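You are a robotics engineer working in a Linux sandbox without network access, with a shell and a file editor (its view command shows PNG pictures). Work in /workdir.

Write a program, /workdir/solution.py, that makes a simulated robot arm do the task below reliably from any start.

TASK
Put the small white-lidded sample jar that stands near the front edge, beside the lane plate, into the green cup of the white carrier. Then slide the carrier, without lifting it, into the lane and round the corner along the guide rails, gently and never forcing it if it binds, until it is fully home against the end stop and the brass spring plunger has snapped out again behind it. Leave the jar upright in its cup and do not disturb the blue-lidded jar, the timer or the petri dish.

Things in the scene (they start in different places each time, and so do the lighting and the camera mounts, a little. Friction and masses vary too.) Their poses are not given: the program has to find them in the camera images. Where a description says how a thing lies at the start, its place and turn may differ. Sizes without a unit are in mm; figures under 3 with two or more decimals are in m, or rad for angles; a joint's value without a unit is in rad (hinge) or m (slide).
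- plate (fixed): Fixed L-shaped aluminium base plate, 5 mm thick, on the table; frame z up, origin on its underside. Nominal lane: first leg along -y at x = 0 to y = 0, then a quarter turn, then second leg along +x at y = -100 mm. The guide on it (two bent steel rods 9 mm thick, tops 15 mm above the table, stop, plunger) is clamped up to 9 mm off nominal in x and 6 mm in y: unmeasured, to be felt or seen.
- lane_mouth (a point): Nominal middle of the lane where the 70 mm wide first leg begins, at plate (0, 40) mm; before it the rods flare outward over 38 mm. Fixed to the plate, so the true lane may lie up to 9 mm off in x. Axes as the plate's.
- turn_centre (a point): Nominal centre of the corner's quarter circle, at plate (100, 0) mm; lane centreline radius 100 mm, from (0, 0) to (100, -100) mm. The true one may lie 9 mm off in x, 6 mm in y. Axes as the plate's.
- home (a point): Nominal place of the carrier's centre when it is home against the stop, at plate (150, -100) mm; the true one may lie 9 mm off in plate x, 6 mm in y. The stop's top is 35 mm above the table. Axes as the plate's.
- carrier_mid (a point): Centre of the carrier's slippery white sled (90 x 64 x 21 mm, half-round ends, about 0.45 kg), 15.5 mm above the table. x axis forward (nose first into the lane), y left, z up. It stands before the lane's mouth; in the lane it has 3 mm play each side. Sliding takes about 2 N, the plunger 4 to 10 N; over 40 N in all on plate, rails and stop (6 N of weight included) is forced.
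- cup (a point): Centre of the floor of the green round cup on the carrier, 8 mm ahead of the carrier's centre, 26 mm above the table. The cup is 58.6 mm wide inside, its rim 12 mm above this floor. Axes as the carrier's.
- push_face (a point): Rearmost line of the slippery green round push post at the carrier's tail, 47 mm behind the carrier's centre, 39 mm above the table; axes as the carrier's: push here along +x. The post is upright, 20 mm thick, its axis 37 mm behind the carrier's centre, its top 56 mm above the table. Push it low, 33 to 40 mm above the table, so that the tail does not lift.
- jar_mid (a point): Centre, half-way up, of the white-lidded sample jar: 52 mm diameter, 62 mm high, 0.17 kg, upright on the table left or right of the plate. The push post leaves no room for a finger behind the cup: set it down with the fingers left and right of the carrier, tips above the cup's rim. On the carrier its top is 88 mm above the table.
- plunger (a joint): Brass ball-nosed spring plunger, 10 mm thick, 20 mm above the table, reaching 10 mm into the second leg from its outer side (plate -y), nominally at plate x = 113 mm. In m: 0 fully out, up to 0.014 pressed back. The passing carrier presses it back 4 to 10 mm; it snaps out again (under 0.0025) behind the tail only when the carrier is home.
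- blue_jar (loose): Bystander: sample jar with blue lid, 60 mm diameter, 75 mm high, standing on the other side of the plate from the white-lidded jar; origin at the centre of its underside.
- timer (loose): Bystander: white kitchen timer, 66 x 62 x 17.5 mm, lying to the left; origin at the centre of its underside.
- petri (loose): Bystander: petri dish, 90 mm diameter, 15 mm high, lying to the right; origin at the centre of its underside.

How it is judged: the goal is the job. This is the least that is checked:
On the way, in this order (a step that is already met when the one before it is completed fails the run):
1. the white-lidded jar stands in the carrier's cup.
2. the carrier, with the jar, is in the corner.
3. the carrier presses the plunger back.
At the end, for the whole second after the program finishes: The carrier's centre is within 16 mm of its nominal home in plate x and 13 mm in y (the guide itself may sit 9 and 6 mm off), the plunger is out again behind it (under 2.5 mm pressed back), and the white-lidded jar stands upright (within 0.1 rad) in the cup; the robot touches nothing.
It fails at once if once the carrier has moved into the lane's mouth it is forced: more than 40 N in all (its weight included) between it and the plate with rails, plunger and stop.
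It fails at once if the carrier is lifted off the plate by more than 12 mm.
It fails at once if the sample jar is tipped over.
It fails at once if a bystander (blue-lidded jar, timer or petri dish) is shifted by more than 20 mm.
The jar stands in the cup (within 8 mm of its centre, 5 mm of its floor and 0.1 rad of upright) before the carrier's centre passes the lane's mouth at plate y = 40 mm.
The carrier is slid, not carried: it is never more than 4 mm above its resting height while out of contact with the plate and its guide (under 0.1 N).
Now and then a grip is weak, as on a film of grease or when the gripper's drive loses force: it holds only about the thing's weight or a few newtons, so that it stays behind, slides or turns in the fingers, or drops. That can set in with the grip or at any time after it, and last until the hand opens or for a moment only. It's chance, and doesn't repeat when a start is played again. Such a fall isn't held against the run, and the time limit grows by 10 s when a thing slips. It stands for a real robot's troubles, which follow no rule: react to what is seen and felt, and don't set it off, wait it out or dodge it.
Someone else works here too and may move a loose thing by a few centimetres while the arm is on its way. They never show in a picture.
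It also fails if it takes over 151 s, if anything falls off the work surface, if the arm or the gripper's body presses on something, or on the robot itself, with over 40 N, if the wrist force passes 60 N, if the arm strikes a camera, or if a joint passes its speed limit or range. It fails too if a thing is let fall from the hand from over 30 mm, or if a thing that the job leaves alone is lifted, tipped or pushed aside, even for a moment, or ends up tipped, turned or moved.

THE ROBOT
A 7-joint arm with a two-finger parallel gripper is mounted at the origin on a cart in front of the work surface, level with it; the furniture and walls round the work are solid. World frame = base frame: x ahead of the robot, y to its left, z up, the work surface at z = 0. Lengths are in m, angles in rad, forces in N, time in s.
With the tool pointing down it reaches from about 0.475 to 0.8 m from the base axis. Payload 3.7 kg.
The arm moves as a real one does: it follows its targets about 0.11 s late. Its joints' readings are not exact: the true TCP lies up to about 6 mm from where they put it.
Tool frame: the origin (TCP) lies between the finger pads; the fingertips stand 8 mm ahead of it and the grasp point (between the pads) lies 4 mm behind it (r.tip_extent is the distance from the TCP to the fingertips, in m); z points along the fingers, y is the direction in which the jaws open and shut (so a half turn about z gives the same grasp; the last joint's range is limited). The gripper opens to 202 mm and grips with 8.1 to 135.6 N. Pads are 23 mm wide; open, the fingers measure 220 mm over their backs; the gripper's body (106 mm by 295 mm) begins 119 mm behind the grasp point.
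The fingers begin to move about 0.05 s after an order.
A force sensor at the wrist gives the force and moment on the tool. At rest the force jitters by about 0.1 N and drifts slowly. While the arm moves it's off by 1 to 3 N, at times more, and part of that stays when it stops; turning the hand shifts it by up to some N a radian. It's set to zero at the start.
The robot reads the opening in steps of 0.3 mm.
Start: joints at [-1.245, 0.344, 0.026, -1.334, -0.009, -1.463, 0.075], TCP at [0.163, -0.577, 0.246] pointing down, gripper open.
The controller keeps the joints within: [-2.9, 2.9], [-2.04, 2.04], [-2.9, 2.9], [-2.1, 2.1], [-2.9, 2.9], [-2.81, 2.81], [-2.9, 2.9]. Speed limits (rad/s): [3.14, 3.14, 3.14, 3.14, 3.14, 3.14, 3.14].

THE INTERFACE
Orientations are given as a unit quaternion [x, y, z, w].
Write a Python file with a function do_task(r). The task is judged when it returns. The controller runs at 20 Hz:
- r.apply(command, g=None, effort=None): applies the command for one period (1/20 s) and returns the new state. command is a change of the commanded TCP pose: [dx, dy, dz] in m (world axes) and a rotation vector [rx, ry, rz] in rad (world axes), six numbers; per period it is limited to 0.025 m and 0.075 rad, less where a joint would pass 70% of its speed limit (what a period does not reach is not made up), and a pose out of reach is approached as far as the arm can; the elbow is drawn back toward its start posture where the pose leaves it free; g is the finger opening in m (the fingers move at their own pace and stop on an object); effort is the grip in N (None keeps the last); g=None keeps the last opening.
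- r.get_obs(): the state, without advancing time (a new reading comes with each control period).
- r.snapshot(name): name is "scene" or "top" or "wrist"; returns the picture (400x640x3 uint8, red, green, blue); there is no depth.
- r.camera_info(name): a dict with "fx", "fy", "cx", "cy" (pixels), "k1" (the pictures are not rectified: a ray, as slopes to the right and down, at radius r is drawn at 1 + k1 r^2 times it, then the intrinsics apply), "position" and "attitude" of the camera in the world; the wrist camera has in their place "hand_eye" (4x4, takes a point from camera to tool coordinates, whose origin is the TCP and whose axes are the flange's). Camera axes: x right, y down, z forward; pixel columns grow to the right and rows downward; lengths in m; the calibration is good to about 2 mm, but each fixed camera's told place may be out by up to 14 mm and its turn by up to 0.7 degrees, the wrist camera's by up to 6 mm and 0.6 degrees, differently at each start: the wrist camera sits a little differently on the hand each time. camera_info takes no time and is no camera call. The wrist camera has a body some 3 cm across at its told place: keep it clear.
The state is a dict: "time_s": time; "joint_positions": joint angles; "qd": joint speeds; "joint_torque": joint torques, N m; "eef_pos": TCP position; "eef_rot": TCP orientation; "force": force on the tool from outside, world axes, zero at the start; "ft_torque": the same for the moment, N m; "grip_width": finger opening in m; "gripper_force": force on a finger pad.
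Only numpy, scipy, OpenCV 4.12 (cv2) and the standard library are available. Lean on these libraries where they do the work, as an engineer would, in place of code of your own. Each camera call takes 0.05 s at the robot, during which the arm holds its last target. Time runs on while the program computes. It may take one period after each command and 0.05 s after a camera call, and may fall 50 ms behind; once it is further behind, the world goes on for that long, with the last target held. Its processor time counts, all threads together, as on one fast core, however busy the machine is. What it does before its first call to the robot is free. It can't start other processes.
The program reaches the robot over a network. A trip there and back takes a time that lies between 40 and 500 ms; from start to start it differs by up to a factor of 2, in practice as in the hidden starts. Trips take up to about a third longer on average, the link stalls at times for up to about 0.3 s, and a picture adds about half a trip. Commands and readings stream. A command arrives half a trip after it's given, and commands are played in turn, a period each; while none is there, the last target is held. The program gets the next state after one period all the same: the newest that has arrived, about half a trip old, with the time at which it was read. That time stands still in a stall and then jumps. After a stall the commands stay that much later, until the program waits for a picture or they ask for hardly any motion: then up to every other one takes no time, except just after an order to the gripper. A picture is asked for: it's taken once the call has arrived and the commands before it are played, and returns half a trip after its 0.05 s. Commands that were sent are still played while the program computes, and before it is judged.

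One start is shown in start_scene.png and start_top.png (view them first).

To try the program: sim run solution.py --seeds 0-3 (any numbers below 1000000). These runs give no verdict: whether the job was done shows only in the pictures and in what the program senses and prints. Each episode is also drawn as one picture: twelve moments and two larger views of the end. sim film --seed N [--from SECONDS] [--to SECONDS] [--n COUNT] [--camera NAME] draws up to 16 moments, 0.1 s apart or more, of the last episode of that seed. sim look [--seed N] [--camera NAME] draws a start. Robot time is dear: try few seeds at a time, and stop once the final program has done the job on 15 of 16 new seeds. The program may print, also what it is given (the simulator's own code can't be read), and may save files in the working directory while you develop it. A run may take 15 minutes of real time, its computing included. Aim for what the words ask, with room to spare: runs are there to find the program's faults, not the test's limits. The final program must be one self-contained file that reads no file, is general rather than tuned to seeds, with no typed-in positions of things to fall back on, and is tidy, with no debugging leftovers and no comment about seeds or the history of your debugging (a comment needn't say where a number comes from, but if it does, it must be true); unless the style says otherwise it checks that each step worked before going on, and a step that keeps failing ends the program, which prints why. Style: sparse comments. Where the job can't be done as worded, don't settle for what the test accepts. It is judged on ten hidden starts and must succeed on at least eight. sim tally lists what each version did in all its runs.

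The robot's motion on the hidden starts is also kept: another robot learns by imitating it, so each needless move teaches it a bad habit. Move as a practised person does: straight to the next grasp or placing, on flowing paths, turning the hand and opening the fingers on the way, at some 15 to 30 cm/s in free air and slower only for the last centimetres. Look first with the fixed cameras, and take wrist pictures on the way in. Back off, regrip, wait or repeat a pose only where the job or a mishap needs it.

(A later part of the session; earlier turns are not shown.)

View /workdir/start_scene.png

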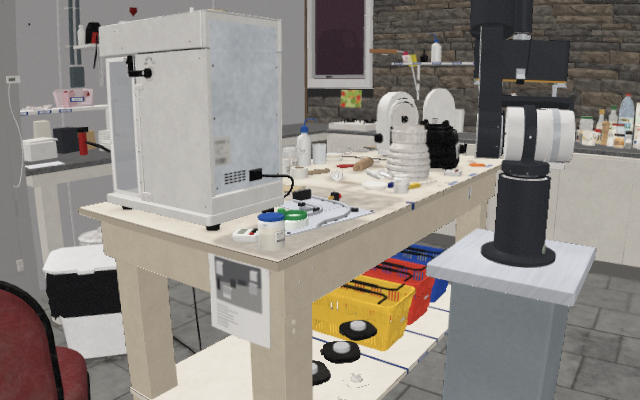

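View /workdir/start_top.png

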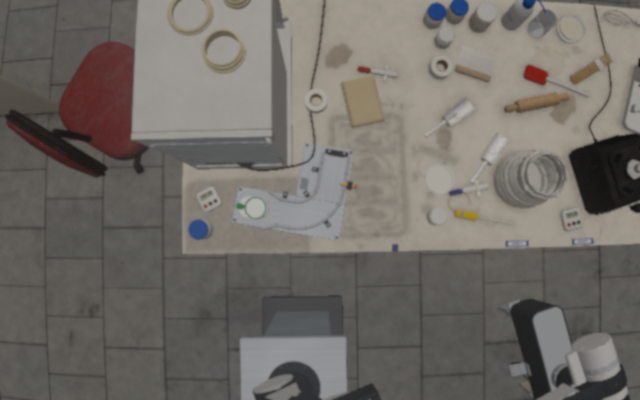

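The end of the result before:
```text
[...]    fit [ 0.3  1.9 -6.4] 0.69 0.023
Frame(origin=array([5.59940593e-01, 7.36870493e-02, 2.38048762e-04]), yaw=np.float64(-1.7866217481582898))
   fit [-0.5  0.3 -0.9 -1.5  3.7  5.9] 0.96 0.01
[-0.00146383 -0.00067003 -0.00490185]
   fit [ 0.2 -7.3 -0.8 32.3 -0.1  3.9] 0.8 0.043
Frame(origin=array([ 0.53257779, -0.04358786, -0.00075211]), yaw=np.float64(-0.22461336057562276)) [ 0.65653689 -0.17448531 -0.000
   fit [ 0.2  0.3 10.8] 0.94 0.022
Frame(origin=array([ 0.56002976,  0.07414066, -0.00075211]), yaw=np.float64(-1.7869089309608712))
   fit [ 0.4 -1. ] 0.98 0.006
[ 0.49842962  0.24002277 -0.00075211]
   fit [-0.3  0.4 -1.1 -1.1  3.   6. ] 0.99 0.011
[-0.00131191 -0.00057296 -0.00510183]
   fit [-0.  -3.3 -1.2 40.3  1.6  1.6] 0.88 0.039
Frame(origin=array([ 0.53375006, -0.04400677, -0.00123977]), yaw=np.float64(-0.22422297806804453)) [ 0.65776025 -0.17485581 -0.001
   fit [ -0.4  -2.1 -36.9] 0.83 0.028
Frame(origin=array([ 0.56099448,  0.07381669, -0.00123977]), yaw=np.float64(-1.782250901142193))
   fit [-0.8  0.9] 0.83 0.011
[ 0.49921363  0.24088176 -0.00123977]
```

```bash
cd /workdir; sed -i 's/score.max() > 0.3 else/score.max() > 0.52 else/' vis.py; cat > mot.py <<'E'


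# ---------------------------------------------------------------- motion

PERIOD = 0.05
FREE_SPEED, TURN_SPEED, ACCELERATION = 0.28, 1.0, 0.6


def hand_rotation(heading, lean_out=0.0, lean_back=0.0):
    """Pointing down, jaws along `heading`, the body leaning to the right of it and backward."""
    angles = np.broadcast_arrays(heading + np.pi / 2, -lean_back, -lean_out)
    return Rotation.from_euler("ZXY", np.stack(angles, -1)) * Rotation.from_euler("x", np.pi)


def pace(stations, limit):
    """Stations to visit, one each period, from rest to rest under a speed limit per station."""
    limit = np.broadcast_to(limit, stations.shape).copy()
    limit[[0, -1]] = 0
    apart = np.abs(stations[:, None] - stations)
    speed = np.sqrt(limit ** 2 + 2 * ACCELERATION * apart).min(1)
    times = np.r_[0, np.cumsum(2 * np.abs(np.diff(stations)) / (speed[1:] + speed[:-1]))]
    ticks = np.arange(-PERIOD, times[-1] + 3 * PERIOD, PERIOD)
    return gaussian_filter1d(np.interp(ticks, times, stations), 1, mode="nearest", truncate=2)


class Arm:
    def __init__(self, robot):
        self.robot = robot
        self.wrist = robot.camera_info("wrist")
        hand_eye = np.array(self.wrist["hand_eye"])
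        self.mount = hand_eye[:3, :3], hand_eye[:3, 3]
        self.calibrated = False
        self.state = robot.get_obs()
        self.pos, self.rot = self.measured()

    def measured(self):
        return np.array(self.state["eef_pos"]), Rotation.from_quat(self.state["eef_rot"])

    def step(self, pos, rot, opening=None, effort=None):
        command = np.r_[pos - self.pos, (rot * self.rot.inv()).as_rotvec()]
        self.state = self.robot.apply(command, opening, effort)
        self.pos, self.rot = pos, rot

    def hold(self, seconds, opening=None, effort=None, until=lambda: False):
        for _ in range(round(seconds / PERIOD)):
            self.step(self.pos, self.rot, opening, effort)
            if until():
                return True
        return False

    def move(self, points, rot=None, opening=None, speed=FREE_SPEED, land=None, stop=lambda: False):
        """Sweep past `points` to the last one, at speed `land` for the last 15 mm.

        Returns False if `stop` cut the move short."""
        controls = np.vstack([self.pos, *points])
        degree = min(2, len(points))
        knots = np.r_[[0] * degree, np.linspace(0, 1, len(controls) - degree + 1), [1] * degree]
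        spline = BSpline(knots, controls, degree)
        u = np.linspace(0, 1, 200)
        run = np.r_[0, np.cumsum(np.linalg.norm(np.diff(spline(u), axis=0), axis=1) + 1e-7)]
        rot = self.rot if rot is None else rot
        turn = Slerp([0, 1], Rotation.concatenate([self.rot, rot]))
        speed = min(speed, TURN_SPEED * run[-1] / max((rot * self.rot.inv()).magnitude(), 1e-6))
        limit = np.where(run > run[-1] - 0.015, min(land or speed, speed), speed)
        for s in pace(run, limit):
            self.step(spline(np.interp(s, run, u)), turn(np.clip(s / run[-1], 0, 1)), opening)
            if stop():
                return False
        return True

    def close(self, effort):
        """Shut the fingers and return the opening at which they come to rest."""
        widths = [self.state["grip_width"]]
        times = [self.state["time_s"]]

        def shut():
            if self.state["time_s"] > times[-1]:
                widths.append(self.state["grip_width"])
                times.append(self.state["time_s"])
            return len(widths) > 3 and widths[-1] < max(widths) - 0.003 and np.ptp(widths[-3:]) < 0.0007

        self.hold(3, 0.0, effort, until=shut)
        return widths[-1]

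    def look_top(self):
        info = self.robot.camera_info("top")
        image = self.robot.snapshot("top").astype(np.float32)
        return View(image, info, Rotation.from_quat(info["attitude"]).as_matrix(), np.array(info["position"]))

    def look(self):
        self.hold(0.1)
        view = View(self.robot.snapshot("wrist").astype(np.float32), self.wrist, *self.mount)
        self.state = self.robot.get_obs()
        if not self.calibrated:
            corrected = calibrate_on_fingers(view, self.state["grip_width"])
            if corrected:
                view, self.mount, self.calibrated = corrected, (corrected.rot, corrected.pos), True
        pos, rot = self.measured()
        return view._replace(rot=rot.as_matrix() @ view.rot, pos=pos + rot.apply(view.pos))
E
cat > job0.py <<'E'

def do_task(r):
    arm=Arm(r); top=arm.look_top()
    c=spot_carrier(top,np.array([.62,0,0]),.22,.45); jar=spot_jar(top,c); print(c,jar)
    lean=np.clip((min(np.linalg.norm(c.origin)-.055,np.linalg.norm(jar)-.025)-.41)/.45,0,.16)
    rot=hand_rotation(c.yaw,lean); left=direction(c.yaw+np.pi/2)
    arm.move([[.47,-.42,.2],jar-.025*left+.115*UP],rot,.11)
    v=arm.look(); jar=fit_jar(v,jar,.07); print(jar,arm.calibrated,lean)
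    arm.move([jar+.095*UP,jar+.046*UP],land=.08); arm.look()
    print(arm.close(20))
    cup=c.to_world([CUP_AHEAD,0,0]); p=cup-.058*left+.112*UP
    arm.move([jar+.115*UP,jar+.115*UP+.03*unit(cup-jar),p])
    v=arm.look(); c=spot_carrier(v,cup,.1,.1); g,v=fit_guide(v,spot_guide(v,c),arm.pos)
    c=fit_carrier(v,Frame(np.r_[c.origin[:2],g.origin[2]],c.yaw)); print(g,c,g.to_local(c.origin))
    tcp=arm.measured()[0]; held=fit_jar(v,tcp-.046*UP,.012)-tcp; print('held',held,tcp-arm.pos)
    t=c.to_world([CUP_AHEAD,0,0])-held; t[2]=.046+CUP_FLOOR
    arm.move([t+.04*UP,t+.02*UP,t+.002*UP],hand_rotation(c.yaw,lean),land=.04); r.mark('place')
    arm.move([t-.002*UP],speed=.003); arm.look()
    arm.hold(.4,.112); arm.look()
    mid=c.to_world([-.001,0,.026]); arm.move([mid],land=.06); r.mark('pinch'); print(arm.close(12)); 
    loc=g.to_local(c.origin); s0=-loc[1]; h0=wrap(c.yaw-g.yaw+np.pi/2)
    def ease(s,a,b):
        u=np.clip((s-a)/(b-a),0,1); return u*u*(3-2*u)
    def pose(s):
        p,h=lane(s); e=1-ease(s,s0,-.06); k=ease(s,-.03,.0)
        f=Frame(g.to_world(p+[loc[0]*e,0,0]),g.yaw+h+h0*e); R=hand_rotation(f.yaw,lean,.14*k)
        return f.to_world([-TAIL,0,.018+.0185*k])+R.apply([0,.046+.006*k,-.008]),R,(0 if s<-.03 else .104)
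    st=np.linspace(s0,HOME+.002,300)
    for s in pace(st,np.interp(st,[HOME-.1,HOME-.08,HOME-.012,HOME-.005],[.06,.03,.03,.004])):
        arm.step(*pose(s)); r.mark('%.1f'%((s-HOME)*1e3))
        if np.linalg.norm(arm.state['force'])>25: break
    arm.hold(.8); arm.look()
    arm.move([arm.pos+g.to_world([-.008,0,0])-g.origin,g.to_world([.145,-.1,.1]),g.to_world([.135,-.15,.135])],hand_rotation(g.yaw,lean)); arm.look()
E
cat > rec.py <<'E'


import pickle
_task=do_task
class _Rec:
    def __init__(s,r): s.r=r; s.L=[]; s.D=[]; s.tip_extent=r.tip_extent; s.p=r.get_obs()['eef_pos'].copy(); s.m=''
    def mark(s,m): s.m=m
    def get_obs(s): return s.r.get_obs()
    def camera_info(s,n): return s.r.camera_info(n)
    def apply(s,c,g=None,effort=None):
        o=s.r.apply(c,g,effort); s.p=s.p+c[:3]; s.L.append((s.p,g,s.m,o)); return o
    def snapshot(s,n):
        im=s.r.snapshot(n); s.D.append((n,im,s.r.camera_info(n),s.r.get_obs())); return im
def do_task(r):
    R=_Rec(r)
    try: _task(R)
    finally:
        k='%d'%(abs(r.camera_info('top')['position'][0])*1e6); print('log',k)
        pickle.dump((R.D,R.L),open('d/r%s.pkl'%k,'wb'))
E
cat > show.py <<'E'
from u import *
import sys
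np.set_printoptions(suppress=True,linewidth=200)
D,L=pickle.load(open('d/r%s.pkl'%sys.argv[1],'rb')); a,b,n=map(float,sys.argv[2:5])
for p,g,m,o in [l for l in L if a<=l[3]['time_s']<=b][::int(n)]: print('%.2f'%o['time_s'],m,(o['eef_pos']*1e3).round(1),o['force'].round(1),'%.1f %.1f q4 %.2f'%(o['grip_width']*1e3,o['gripper_force'],o['joint_positions'][3]))
w=[d[1][:280,:,::-1] for d in D if d[0]=='wrist']; w+=[w[0]*0]*(-len(w)%3)
cv2.imwrite('m.png',np.vstack([np.hstack(w[i:i+3]) for i in range(0,len(w),3)]))
E
cat vis.py mot.py job0.py rec.py > dev.py; sim run dev.py --seeds 0; python3 show.py 504070 5 99 3
```

View /workdir/m.png

```text
seed 0: ran (32.2 s, 0.19 s of it while the program computed)
  peaks (forces smoothed over 0.04 s; joint_speed as a share of its limit): {'wrist_N': 33.86, 'joint_speed': 0.3}
  printed:
    Frame(origin=array([ 0.56352647, -0.03014698,  0.        ]), yaw=np.float64(-1.7627825445142729)) [0.49152647 0.19185302 0.        ]
    [0.48153761 0.18398533 0.        ] True 0.16
    0.050799
    Frame(origin=array([ 5.30032130e-01, -1.51770604e-01, -4.65465125e-04]), yaw=np.float64(-0.24534779831280762)) Frame(origin=array([ 5.54375002e-01, -3.54908420e-02, -4.65465125e-04]), yaw=np.float64(-1.7423275080204492)) [-0.00462975  0.11871025  0.        ]
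    held [-0.00025248  0.00156292 -0.046     ] [ 1.39600630e-04 -9.43215338e-05  9.47332074e-04]
    0.091553
    log 504070
seed 0 drawn, picture: /workdir/pics/film_4_0.png
1 run
5.47  [467.1 195.7 115.9] [-2.1 -0.7 -0.3] 109.9 0.0 q4 -2.01
5.62  [467.2 195.8 115.9] [-2.  -0.6 -0.1] 109.9 0.0 q4 -2.01
5.77  [467.2 195.9 115.9] [-1.8 -0.8 -0.5] 109.9 0.0 q4 -2.01
5.92  [467.1 196.  115.9] [-1.7 -0.7 -0.2] 109.9 0.0 q4 -2.01
6.07  [467.  196.1 115.7] [-2.2 -0.3  0.2] 109.9 0.0 q4 -2.01
6.22  [469.3 194.9 112.7] [-2.7 -1.6  1.4] 109.9 0.0 q4 -2.01
6.37  [476.4 190.5  99.7] [-2.1 -1.2  1.2] 109.9 0.0 q4 -2.01
6.52  [480.6 185.4  76.6] [-3.2 -2.3 -2. ] 109.9 0.0 q4 -2.03
7.47  [481.6 183.5  46.9] [-1.8 -0.4 -0.3] 109.9 0.0 q4 -2.05
7.62  [481.6 183.5  46.9] [-1.9 -0.4 -0.4] 109.9 0.0 q4 -2.05
7.78  [481.6 183.5  46.9] [-1.8 -0.4 -0.2] 109.9 0.0 q4 -2.05
7.92  [481.5 183.4  46.8] [-1.8 -0.1  0. ] 105.3 0.0 q4 -2.05
8.07  [481.6 183.3  46.8] [-1.5 -0.2 -0.3] 77.2 0.0 q4 -2.05
8.22  [481.7 183.4  46.9] [-1.1 -0.1 -0.8] 50.8 20.0 q4 -2.04
8.38  [481.7 183.4  46.9] [-1.6 -0.6 -0.4] 50.8 20.0 q4 -2.04
8.53  [481.6 183.4  46.9] [-1.8 -0.7 -0.1] 50.8 20.0 q4 -2.04
8.68  [481.6 183.4  46.9] [-1.7 -0.8 -0.1] 50.8 20.0 q4 -2.04
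8.82  [481.6 183.4  46.9] [-1.7 -0.8  0.2] 50.8 20.0 q4 -2.03
8.97  [481.6 183.5  47. ] [-1.7 -1.1 -2. ] 50.8 20.0 q4 -2.03
9.12  [481.  183.5  50.1] [-1.6 -0.7 -3.2] 50.8 20.0 q4 -2.03
9.28  [480.8 182.7  65.9] [-1.7 -0.5 -3. ] 50.8 20.0 q4 -2.00
9.43  [482.4 180.2  94.9] [-3.1  2.8  0.4] 50.8 20.0 q4 -1.97
9.57  [492.1 158.2 116.7] [1.5 2.2 0.2] 50.8 20.0 q4 -1.94
9.72  [494.8 114.8 116.3] [-2.7 -0.7 -3.7] 50.8 20.0 q4 -1.95
9.88  [497.8  72.4 115. ] [-2.7  0.  -1.6] 50.8 20.0 q4 -1.96
10.03  [500.6  31.5 114.5] [-2.   0.9 -4.4] 50.8 20.0 q4 -1.96
11.05  [505.2 -27.2 112.9] [-1.6 -0.3 -1.9] 50.8 20.0 q4 -1.94
11.20  [505.2 -27.4 112.9] [-1.8 -0.3 -2. ] 50.8 20.0 q4 -1.94
11.35  [505.3 -27.4 112.9] [-1.5 -0.4 -1.6] 50.5 20.0 q4 -1.94
11.50  [505.3 -27.4 112.9] [-2.  -0.3 -2.3] 50.5 20.0 q4 -1.94
11.65  [505.5 -27.9 112.6] [-2.7  0.  -1.4] 50.5 20.0 q4 -1.94
11.80  [512.4 -31.  112.3] [-3.8 -0.1 -1.5] 50.5 20.0 q4 -1.93
11.95  [531.6 -37.7 111.6] [-0.4 -1.3 -2.1] 50.5 20.0 q4 -1.88
12.10  [553.6 -45.2 105.5] [ 2.3 -1.9 -0.8] 50.5 20.0 q4 -1.85
12.25 place [553.6 -45.8  91.2] [-1.9  0.6 -3. ] 50.5 20.0 q4 -1.86
12.40 place [552.  -45.5  83.5] [-2.8 -0.2 -2.4] 50.5 20.0 q4 -1.87
12.55 place [553.8 -45.6  79.1] [-7.9  0.3 24.7] 50.5 20.0 q4 -1.87
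12.70 place [554.7 -45.9  78.9] [-12.3   1.2  30.8] 50.5 20.0 q4 -1.88
12.85 place [555.  -46.   78.9] [-12.3   1.1  29.3] 50.5 20.0 q4 -1.88
13.00 place [555.1 -46.   78.7] [-12.2   0.6  30. ] 50.5 20.0 q4 -1.88
13.15 place [555.1 -46.   78.5] [-11.8   0.6  30.1] 50.8 20.0 q4 -1.88
13.30 place [555.2 -45.9  78.2] [-12.4   0.8  31.4] 50.8 20.0 q4 -1.88
13.45 place [555.3 -46.   77.7] [-12.5   0.8  31.3] 50.8 20.0 q4 -1.88
13.60 place [555.3 -46.   77.3] [-12.2   0.4  30.5] 50.8 20.0 q4 -1.88
13.75 place [555.5 -46.   77. ] [-12.4   0.3  31.3] 50.8 20.0 q4 -1.88
13.90 place [555.6 -46.1  76.5] [-11.9   0.6  30.8] 50.8 20.0 q4 -1.88
14.85 place [556.  -46.2  75.7] [-11.2   0.2  31.3] 50.8 20.0 q4 -1.88
15.00 place [556.  -46.2  75.7] [-11.2   0.3  31.1] 50.8 20.0 q4 -1.88
15.15 place [556.  -46.1  75.7] [-11.4   0.3  31.1] 50.8 20.0 q4 -1.88
16.10 place [553.3 -45.3  70.6] [-1.5 -0.6 -0.1] 111.9 0.0 q4 -1.89
16.25 place [553.3 -45.3  70.6] [-1.7 -0.7 -0.4] 111.9 0.0 q4 -1.89
16.40 place [553.3 -45.4  70.6] [-1.9 -0.7 -0.3] 111.9 0.0 q4 -1.89
16.55 place [553.3 -45.4  70.6] [-1.9 -0.4 -0.2] 111.9 0.0 q4 -1.89
16.70 place [553.4 -45.4  70.5] [-2.2 -0.5  0.5] 111.9 0.0 q4 -1.89
16.85 place [554.5 -44.4  63.9] [-1.1 -1.4  1.9] 111.9 0.0 q4 -1.89
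17.00 pinch [553.9 -40.9  47.9] [-1.8 -0.9 -1. ] 111.9 0.0 q4 -1.91
17.15 pinch [553.5 -37.7  36. ] [-2.3  0.1  0.4] 111.9 0.0 q4 -1.92
17.30 pinch [554.3 -35.7  28.6] [-2.4 -0.4 -1. ] 111.9 0.0 q4 -1.93
17.45 pinch [554.4 -35.1  26.4] [-2.  -0.8 -0.6] 111.9 0.0 q4 -1.93
17.60 pinch [554.7 -34.9  26.4] [-1.9 -2.   0.1] 91.6 12.0 q4 -1.93
17.75 pinch [554.7 -34.9  26.4] [-1.9 -2.1 -0.5] 91.6 12.0 q4 -1.93
17.90 -324.4 [554.7 -34.9  26.4] [-2.  -2.1 -0.3] 91.6 12.0 q4 -1.93
18.05 -316.8 [554.7 -34.9  26.4] [-1.9 -2.2 -0.4] 91.6 12.0 q4 -1.93
18.20 -307.8 [554.7 -34.9  26.4] [-2.  -2.1 -0.5] 91.6 12.0 q4 -1.93
18.35 -298.8 [554.2 -34.8  26.1] [-0.9 -0.   0.7] 91.6 12.0 q4 -1.93
18.50 -289.8 [553.2 -36.4  25.9] [-1.   3.3  0.4] 91.6 12.0 q4 -1.94
18.65 -280.8 [550.9 -45.3  25.9] [-1.8  2.9 -1.2] 91.6 12.0 q4 -1.94
18.80 -271.8 [549.1 -55.4  26. ] [-1.5  3.  -1. ] 91.6 12.0 q4 -1.94
18.95 -262.8 [547.6 -64.7  26.2] [-1.   2.5 -2. ] 91.6 12.0 q4 -1.94
19.10 -253.8 [546.7 -73.6  26.5] [-1.5  1.5 -1.3] 91.6 12.0 q4 -1.94
19.25 -244.8 [545.7 -82.4  26.6] [-2.7  2.1 -0.9] 91.6 12.0 q4 -1.94
19.40 -235.8 [544.2 -91.1  26.6] [-1.4  2.  -0.7] 91.6 12.0 q4 -1.94
19.55 -226.8 [542.6 -99.8  26.4] [-0.9  2.6  0.3] 91.6 12.0 q4 -1.94
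19.70 -217.8 [ 540.4 -108.7   26.1] [-0.7  2.4  0.5] 91.6 12.0 q4 -1.94
19.85 -208.8 [ 537.8 -117.5   26.1] [-1.4  1.9 -0.4] 91.6 12.0 q4 -1.94
20.00 -199.8 [ 534.7 -126.5   27.4] [-0.4  1.8 -3.1] 103.0 1.3 q4 -1.94
20.15 -190.8 [ 530.9 -137.4   35.6] [-1.1  0.1 -1. ] 103.9 1.2 q4 -1.93
20.30 -181.8 [ 529.3 -147.7   46.5] [-0.9  3.  -0.6] 103.9 1.1 q4 -1.93
20.45 -172.8 [ 528.1 -156.6   51.7] [-1.3  3.7 -1.2] 103.9 1.2 q4 -1.93
20.60 -163.8 [ 525.9 -166.3   52.1] [-0.3  1.7 -0.8] 103.9 1.2 q4 -1.94
20.75 -154.8 [ 525.3 -175.4   52.1] [-2.2  1.9 -2.4] 103.9 1.3 q4 -1.95
20.90 -145.8 [ 525.5 -184.3   52.1] [-0.9  2.  -2. ] 104.2 1.4 q4 -1.95
21.05 -136.8 [ 525.9 -193.1   51.7] [-2.1  2.5  0.5] 104.2 1.7 q4 -1.95
21.20 -127.8 [ 527.  -201.8   51.4] [-1.6  1.8  1. ] 104.2 1.6 q4 -1.95
21.35 -118.8 [ 530. -211.   52.] [-2.3  1.2 -0.7] 103.9 1.5 q4 -1.94
21.50 -109.8 [ 533.3 -219.4   52.1] [-2.7  1.4 -2. ] 103.9 1.3 q4 -1.92
21.65 -100.8 [ 537.4 -227.4   52.1] [-2.9  3.  -1. ] 104.2 1.4 q4 -1.90
21.80 -92.7 [ 542.2 -235.    52.1] [-2.7  1.9 -0.6] 104.2 1.5 q4 -1.88
21.95 -86.1 [ 547.6 -242.2   52.1] [-2.7  1.7 -0.1] 103.9 1.4 q4 -1.85
22.10 -80.8 [ 553.7 -248.8   52. ] [-3.2 -0.1  0.9] 104.2 1.5 q4 -1.82
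22.25 -76.3 [ 560.1 -254.9   52. ] [-4.4  0.2  0. ] 104.2 1.5 q4 -1.79
22.40 -71.8 [ 566.2 -260.    52.1] [-3.8  0.9 -0.8] 104.2 1.5 q4 -1.76
22.55 -67.3 [ 571.3 -263.4   52. ] [-3.9 -0.3 -1.1] 103.9 1.4 q4 -1.74
22.70 -62.8 [ 575.5 -266.    52. ] [-4.   0.5  0.5] 104.2 1.6 q4 -1.72
22.85 -58.3 [ 579.4 -268.    52. ] [-3.4  0.6 -0.2] 104.2 1.6 q4 -1.70
23.00 -53.8 [ 583.4 -270.1   52. ] [-6.2  0.1  1. ] 104.2 2.6 q4 -1.68
23.15 -49.3 [ 585.9 -270.7   51.5] [-8.1  1.9  2.9] 104.2 3.5 q4 -1.66
23.30 -44.8 [ 590.5 -272.3   51.5] [-6.9  0.3  2.1] 104.2 2.8 q4 -1.64
23.45 -40.3 [ 595.9 -274.4   51.7] [-6.1 -1.2  0.1] 104.2 1.9 q4 -1.62
23.60 -35.8 [ 601.2 -275.9   51.8] [-5.4 -1.8  0.1] 104.2 2.5 q4 -1.59
23.75 -31.3 [ 606.6 -277.4   51.9] [-7.2 -2.1  0.1] 104.2 2.6 q4 -1.57
23.90 -26.8 [ 611.2 -277.9   51.8] [-6.7 -1.3  0.7] 104.2 2.8 q4 -1.56
24.05 -22.3 [ 615.5 -278.9   51.8] [-7.4 -0.5  0.5] 104.2 2.8 q4 -1.55
24.20 -17.8 [ 619.9 -279.8   51.9] [-6.8 -0.9  1.4] 104.2 2.8 q4 -1.53
24.35 -13.3 [ 624.4 -280.7   51.9] [-6.8 -0.8  2. ] 104.2 2.8 q4 -1.52
24.50 -9.4 [ 628.9 -281.6   51.9] [-6.7 -1.1  1. ] 104.2 2.6 q4 -1.51
24.65 -7.1 [ 633.7 -282.6   52. ] [-6.4 -0.4  0.7] 104.2 2.2 q4 -1.49
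24.80 -5.7 [ 638.7 -283.8   52.1] [-5.7 -0.7  0.2] 104.2 1.9 q4 -1.48
24.95 -4.9 [ 643.2 -284.9   52.1] [-4.2 -1.1 -0.6] 104.2 1.6 q4 -1.47
25.10 -4.2 [ 646.5 -285.8   52.1] [-4.2 -1.5 -0.7] 103.9 1.4 q4 -1.46
25.25 -3.6 [ 648.  -286.4   52.1] [-3.9 -2.   0.2] 103.9 1.5 q4 -1.45
25.40 -3.0 [ 648.9 -286.9   52. ] [-4.4 -1.4  0.5] 103.9 1.5 q4 -1.45
25.55 -2.4 [ 649.7 -287.2   52.1] [-4.1 -2.2  0.2] 103.9 1.4 q4 -1.44
25.70 -1.8 [ 650.3 -287.4   52.1] [-4.7 -2.4  0.8] 103.9 1.5 q4 -1.44
25.85 -1.2 [ 650.6 -287.4   52. ] [-5.1 -2.6  1.3] 104.2 1.7 q4 -1.44
26.00 -0.6 [ 651.4 -287.5   52. ] [-5.  -2.6  1.3] 104.2 1.7 q4 -1.44
26.15 -0.0 [ 652.1 -287.4   52. ] [-4.8 -2.9  1.3] 104.2 1.7 q4 -1.43
26.30 0.6 [ 652.7 -287.5   52. ] [-5.  -2.4  1.3] 104.2 1.7 q4 -1.43
26.45 1.0 [ 653.3 -287.5   52. ] [-5.  -2.7  1.2] 104.2 1.7 q4 -1.43
26.60 1.3 [ 653.9 -287.6   52. ] [-5.4 -2.4  1.7] 104.2 1.7 q4 -1.43
26.75 1.6 [ 654.4 -287.7   52. ] [-5.7 -2.4  1.5] 104.2 2.0 q4 -1.43
26.90 1.9 [ 654.4 -287.8   51.8] [-7.1 -2.1  2.4] 104.2 2.7 q4 -1.42
27.05 2.0 [ 654.5 -287.8   51.7] [-7.6 -1.8  2.5] 104.2 3.0 q4 -1.42
27.20 2.0 [ 654.5 -287.8   51.7] [-8.1 -1.8  2.9] 104.2 3.2 q4 -1.42
27.35 2.0 [ 654.5 -287.8   51.6] [-8.3 -1.5  2.8] 104.2 3.5 q4 -1.42
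27.50 2.0 [ 654.6 -287.8   51.6] [-8.6 -1.2  3.4] 104.2 3.6 q4 -1.42
27.65 2.0 [ 654.6 -287.8   51.6] [-8.5 -1.5  3.1] 104.2 3.6 q4 -1.42
27.80 2.0 [ 654.6 -287.8   51.6] [-8.6 -1.3  3.1] 104.2 3.6 q4 -1.42
28.75 2.0 [ 654.6 -287.8   51.6] [-8.8 -1.4  3. ] 104.2 3.6 q4 -1.42
28.90 2.0 [ 654.6 -287.8   51.6] [-8.6 -1.5  3.2] 104.2 3.6 q4 -1.42
29.05 2.0 [ 654.6 -287.8   51.6] [-8.8 -1.2  3.2] 104.2 3.6 q4 -1.42
29.20 2.0 [ 654.6 -287.8   51.6] [-8.6 -1.4  3.3] 104.2 3.6 q4 -1.42
29.35 2.0 [ 654.6 -287.8   51.6] [-8.  -1.3  3.2] 104.2 3.3 q4 -1.42
29.50 2.0 [ 653.6 -287.3   52.9] [-1.5 -2.4 -1.9] 103.9 0.0 q4 -1.42
29.65 2.0 [ 648.  -284.4   66.5] [-2.5 -1.4 -3.9] 103.9 0.0 q4 -1.39
29.80 2.0 [ 644.8 -289.6   94.7] [-1.   1.1  0. ] 103.9 0.0 q4 -1.31
```

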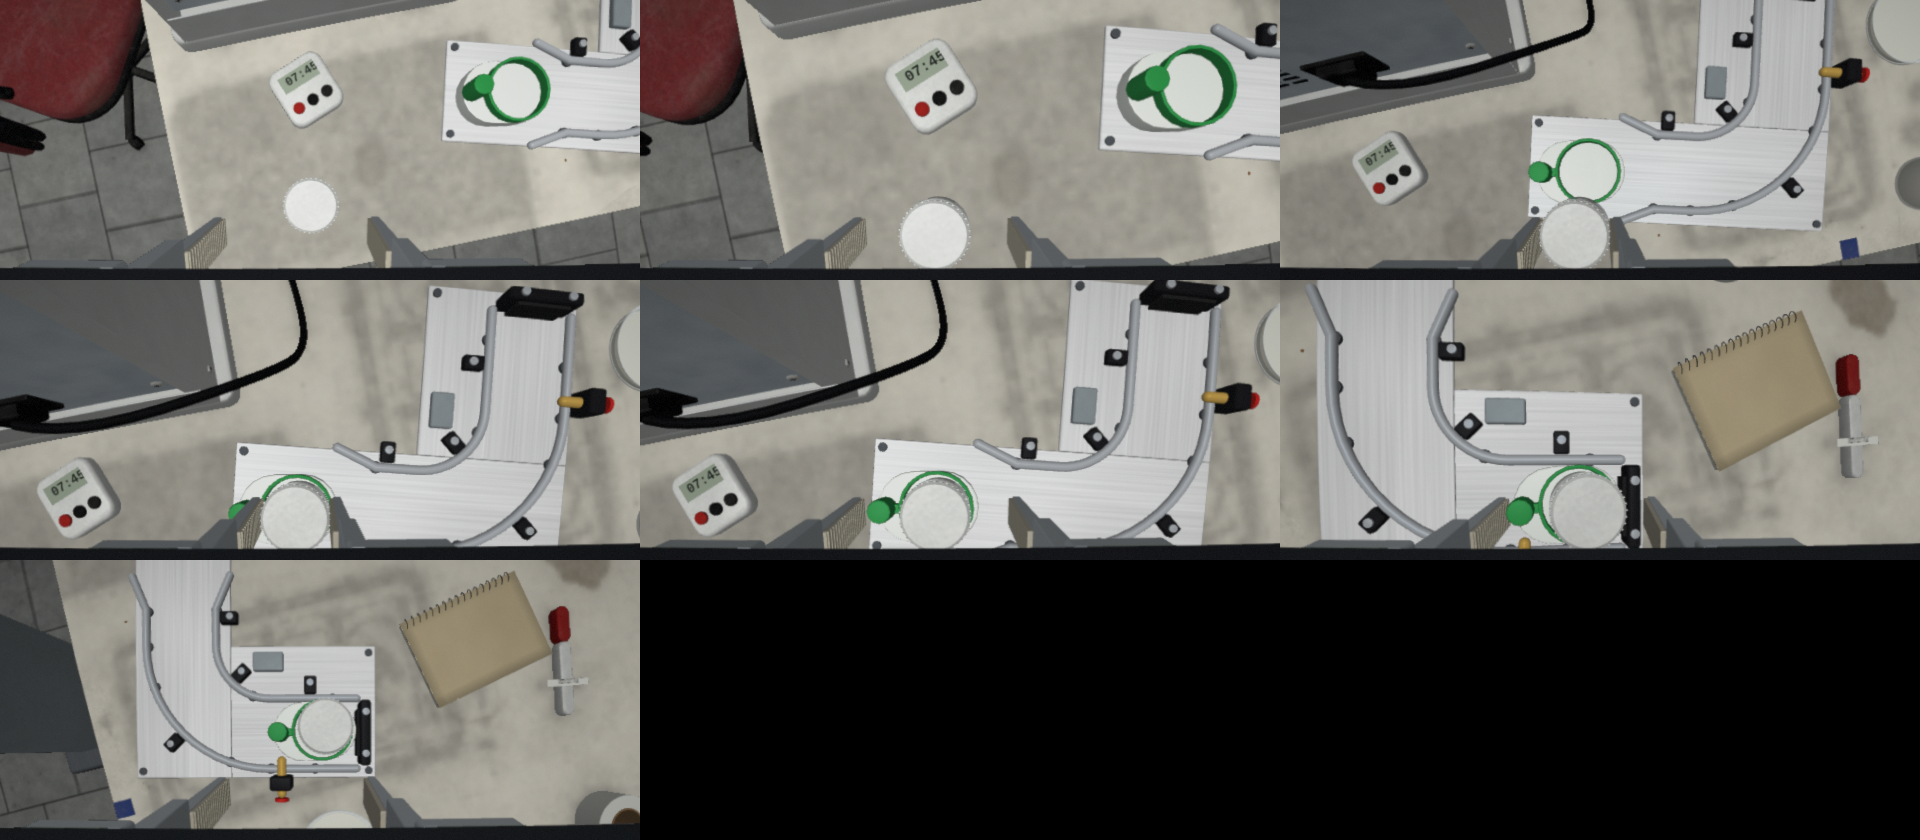

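```bash
cd /workdir; cat > lv.py <<'E'
from vis import *
import pickle
np.set_printoptions(suppress=True,linewidth=200,precision=1)
def views(k):
    D,L=pickle.load(open('d/r%s.pkl'%k,'rb')); h=None; V=[]
    for n,im,i,o in D:
        if n!='wrist': continue
        H=i['hand_eye']; im=im.astype(np.float32)
        h=h or calibrate_on_fingers(View(im,i,H[:3,:3],H[:3,3]),o['grip_width'])
        R=Rotation.from_quat(o['eef_rot']).as_matrix(); V.append((View(im,i,R@h.rot,o['eef_pos']+R@h.pos),o))
    return V,L
E
cat > t6.py <<'E'
from lv import *
V,L=views(504070); out=[]
for v,o in V[:5]:
    p=o['eef_pos']; j=fit_jar(v,np.r_[p[:2],0 if p[1]>.1 else p[2]-.047],.04)
    u=direction(np.linspace(0,6.28,90)); x,s=fit_outline(lambda x:(v,j+.062*UP+LID_RADIUS*u+x,np.cross(UP,u)),np.full(3,.03),(2,1.5,1))
    print(p*1e3,(j+x)*1e3,s)
    z=cv2.resize(v.image[150:280,230:360,::-1],None,fx=5,fy=5,interpolation=cv2.INTER_CUBIC).clip(0,255).astype(np.uint8)
    for q in (v.project(j+.062*UP+LID_RADIUS*u+x)-[230,150]+.5)*5: cv2.circle(z,q.astype(int),1,(0,0,255),-1)
    out.append(z)
out.append(z*0);cv2.imwrite('m.png',np.vstack([np.hstack(out[:3]),np.hstack(out[3:])]))
for k,(p,g,m,o) in enumerate(L):
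    if 11.9<o['time_s']<12.9: print(o['time_s'],L[k-11][0]*1e3,o['eef_pos']*1e3,o['force'],o['ft_torque']*1e3)
E
python3 t6.py; sim film --seed 0 --from 11.8 --to 16.5 --n 6
```

View /workdir/m.png

View /workdir/pics/film_4_0.png

```text
[467.1 195.6 115.9] [481.2 183.7 -23.1] 1.0
[481.7 183.5  47. ] [484.2 183.3  -3.2] 0.8
[505.2 -27.  112.9] [504.3 -24.9  53.4] 0.8555555555555555
[556.  -46.1  75.7] [558.7 -47.6  31.6] 0.7333333333333333
[553.3 -45.3  70.6] [557.2 -48.2  32.9] 0.8222222222222222
11.95 [539.1 -39.7 109.9] [531.6 -37.7 111.6] [-0.4 -1.3 -2.1] [121.6 648.3  -0.1]
12.0 [547.  -42.6 107.9] [540.  -40.6 110.7] [ 0.1 -2.  -1.9] [ 50.7 379.2  18.6]
12.05 [552.8 -44.8 103.8] [547.7 -43.3 108.8] [ 0.4 -1.3 -1.8] [-44.6 280.6 -11.7]
12.1 [553.3 -44.9  97.8] [553.6 -45.2 105.5] [ 2.3 -1.9 -0.8] [-62.6  42.7 -12. ]
12.15 [553.3 -44.9  93.2] [555.9 -45.9 100.8] [ 2.4 -1.7 -1.8] [ -6.7 202.7  -6.2]
12.2 [553.3 -44.9  89.9] [555.3 -46.   95.7] [-0.3 -1.8 -1.4] [ 62.4 437.6  11.2]
12.25 [553.3 -44.9  87.5] [553.6 -45.8  91.2] [-1.9  0.6 -3. ] [100.5 613.4   1.4]
12.3 [553.3 -44.9  85.4] [552.3 -45.6  87.8] [-2.9 -0.2 -3.2] [ 99.2 676.5  17.9]
12.35 [553.3 -44.9  83.4] [551.8 -45.6  85.4] [-1.8  0.  -2.6] [ 84.4 635.6  18.1]
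12.4 [553.3 -44.9  81.4] [552.  -45.5  83.5] [-2.8 -0.2 -2.4] [ 88.  586.8   5.6]
12.45 [553.3 -44.9  79.4] [552.5 -45.5  81.8] [-2.7 -0.4 -1.1] [ 89.  547.6   8. ]
12.5 [553.3 -44.9  77.4] [552.9 -45.4  80.1] [-1.6  0.1 -1.9] [ 72.2 531.6   3.9]
12.55 [553.3 -44.9  75.7] [553.8 -45.6  79.1] [-7.9  0.3 24.7] [ 144.3 1330.5  -25.2]
12.6 [553.3 -44.9  74.6] [554.2 -45.8  79. ] [-10.8   1.5  28.4] [ 460.  1868.7   -0.1]
12.65 [553.3 -44.9  74.1] [554.5 -45.9  79. ] [-12.    1.5  30.3] [ 526.6 2013.1   14.7]
12.7 [553.3 -44.9  74. ] [554.7 -45.9  78.9] [-12.3   1.2  30.8] [ 446.5 2079.2    0.8]
12.75 [553.3 -44.9  74. ] [554.9 -45.9  78.9] [-12.9   1.6  31.7] [ 502.1 2127.4   23. ]
12.8 [553.3 -44.9  74. ] [554.9 -45.9  78.9] [-12.8   1.6  32. ] [ 434.  2142.     4.7]
12.85 [553.3 -44.9  74. ] [555.  -46.   78.9] [-12.3   1.1  29.3] [ 338.5 2066.   -20.6]
picture: /workdir/pics/part_0_0.png
```

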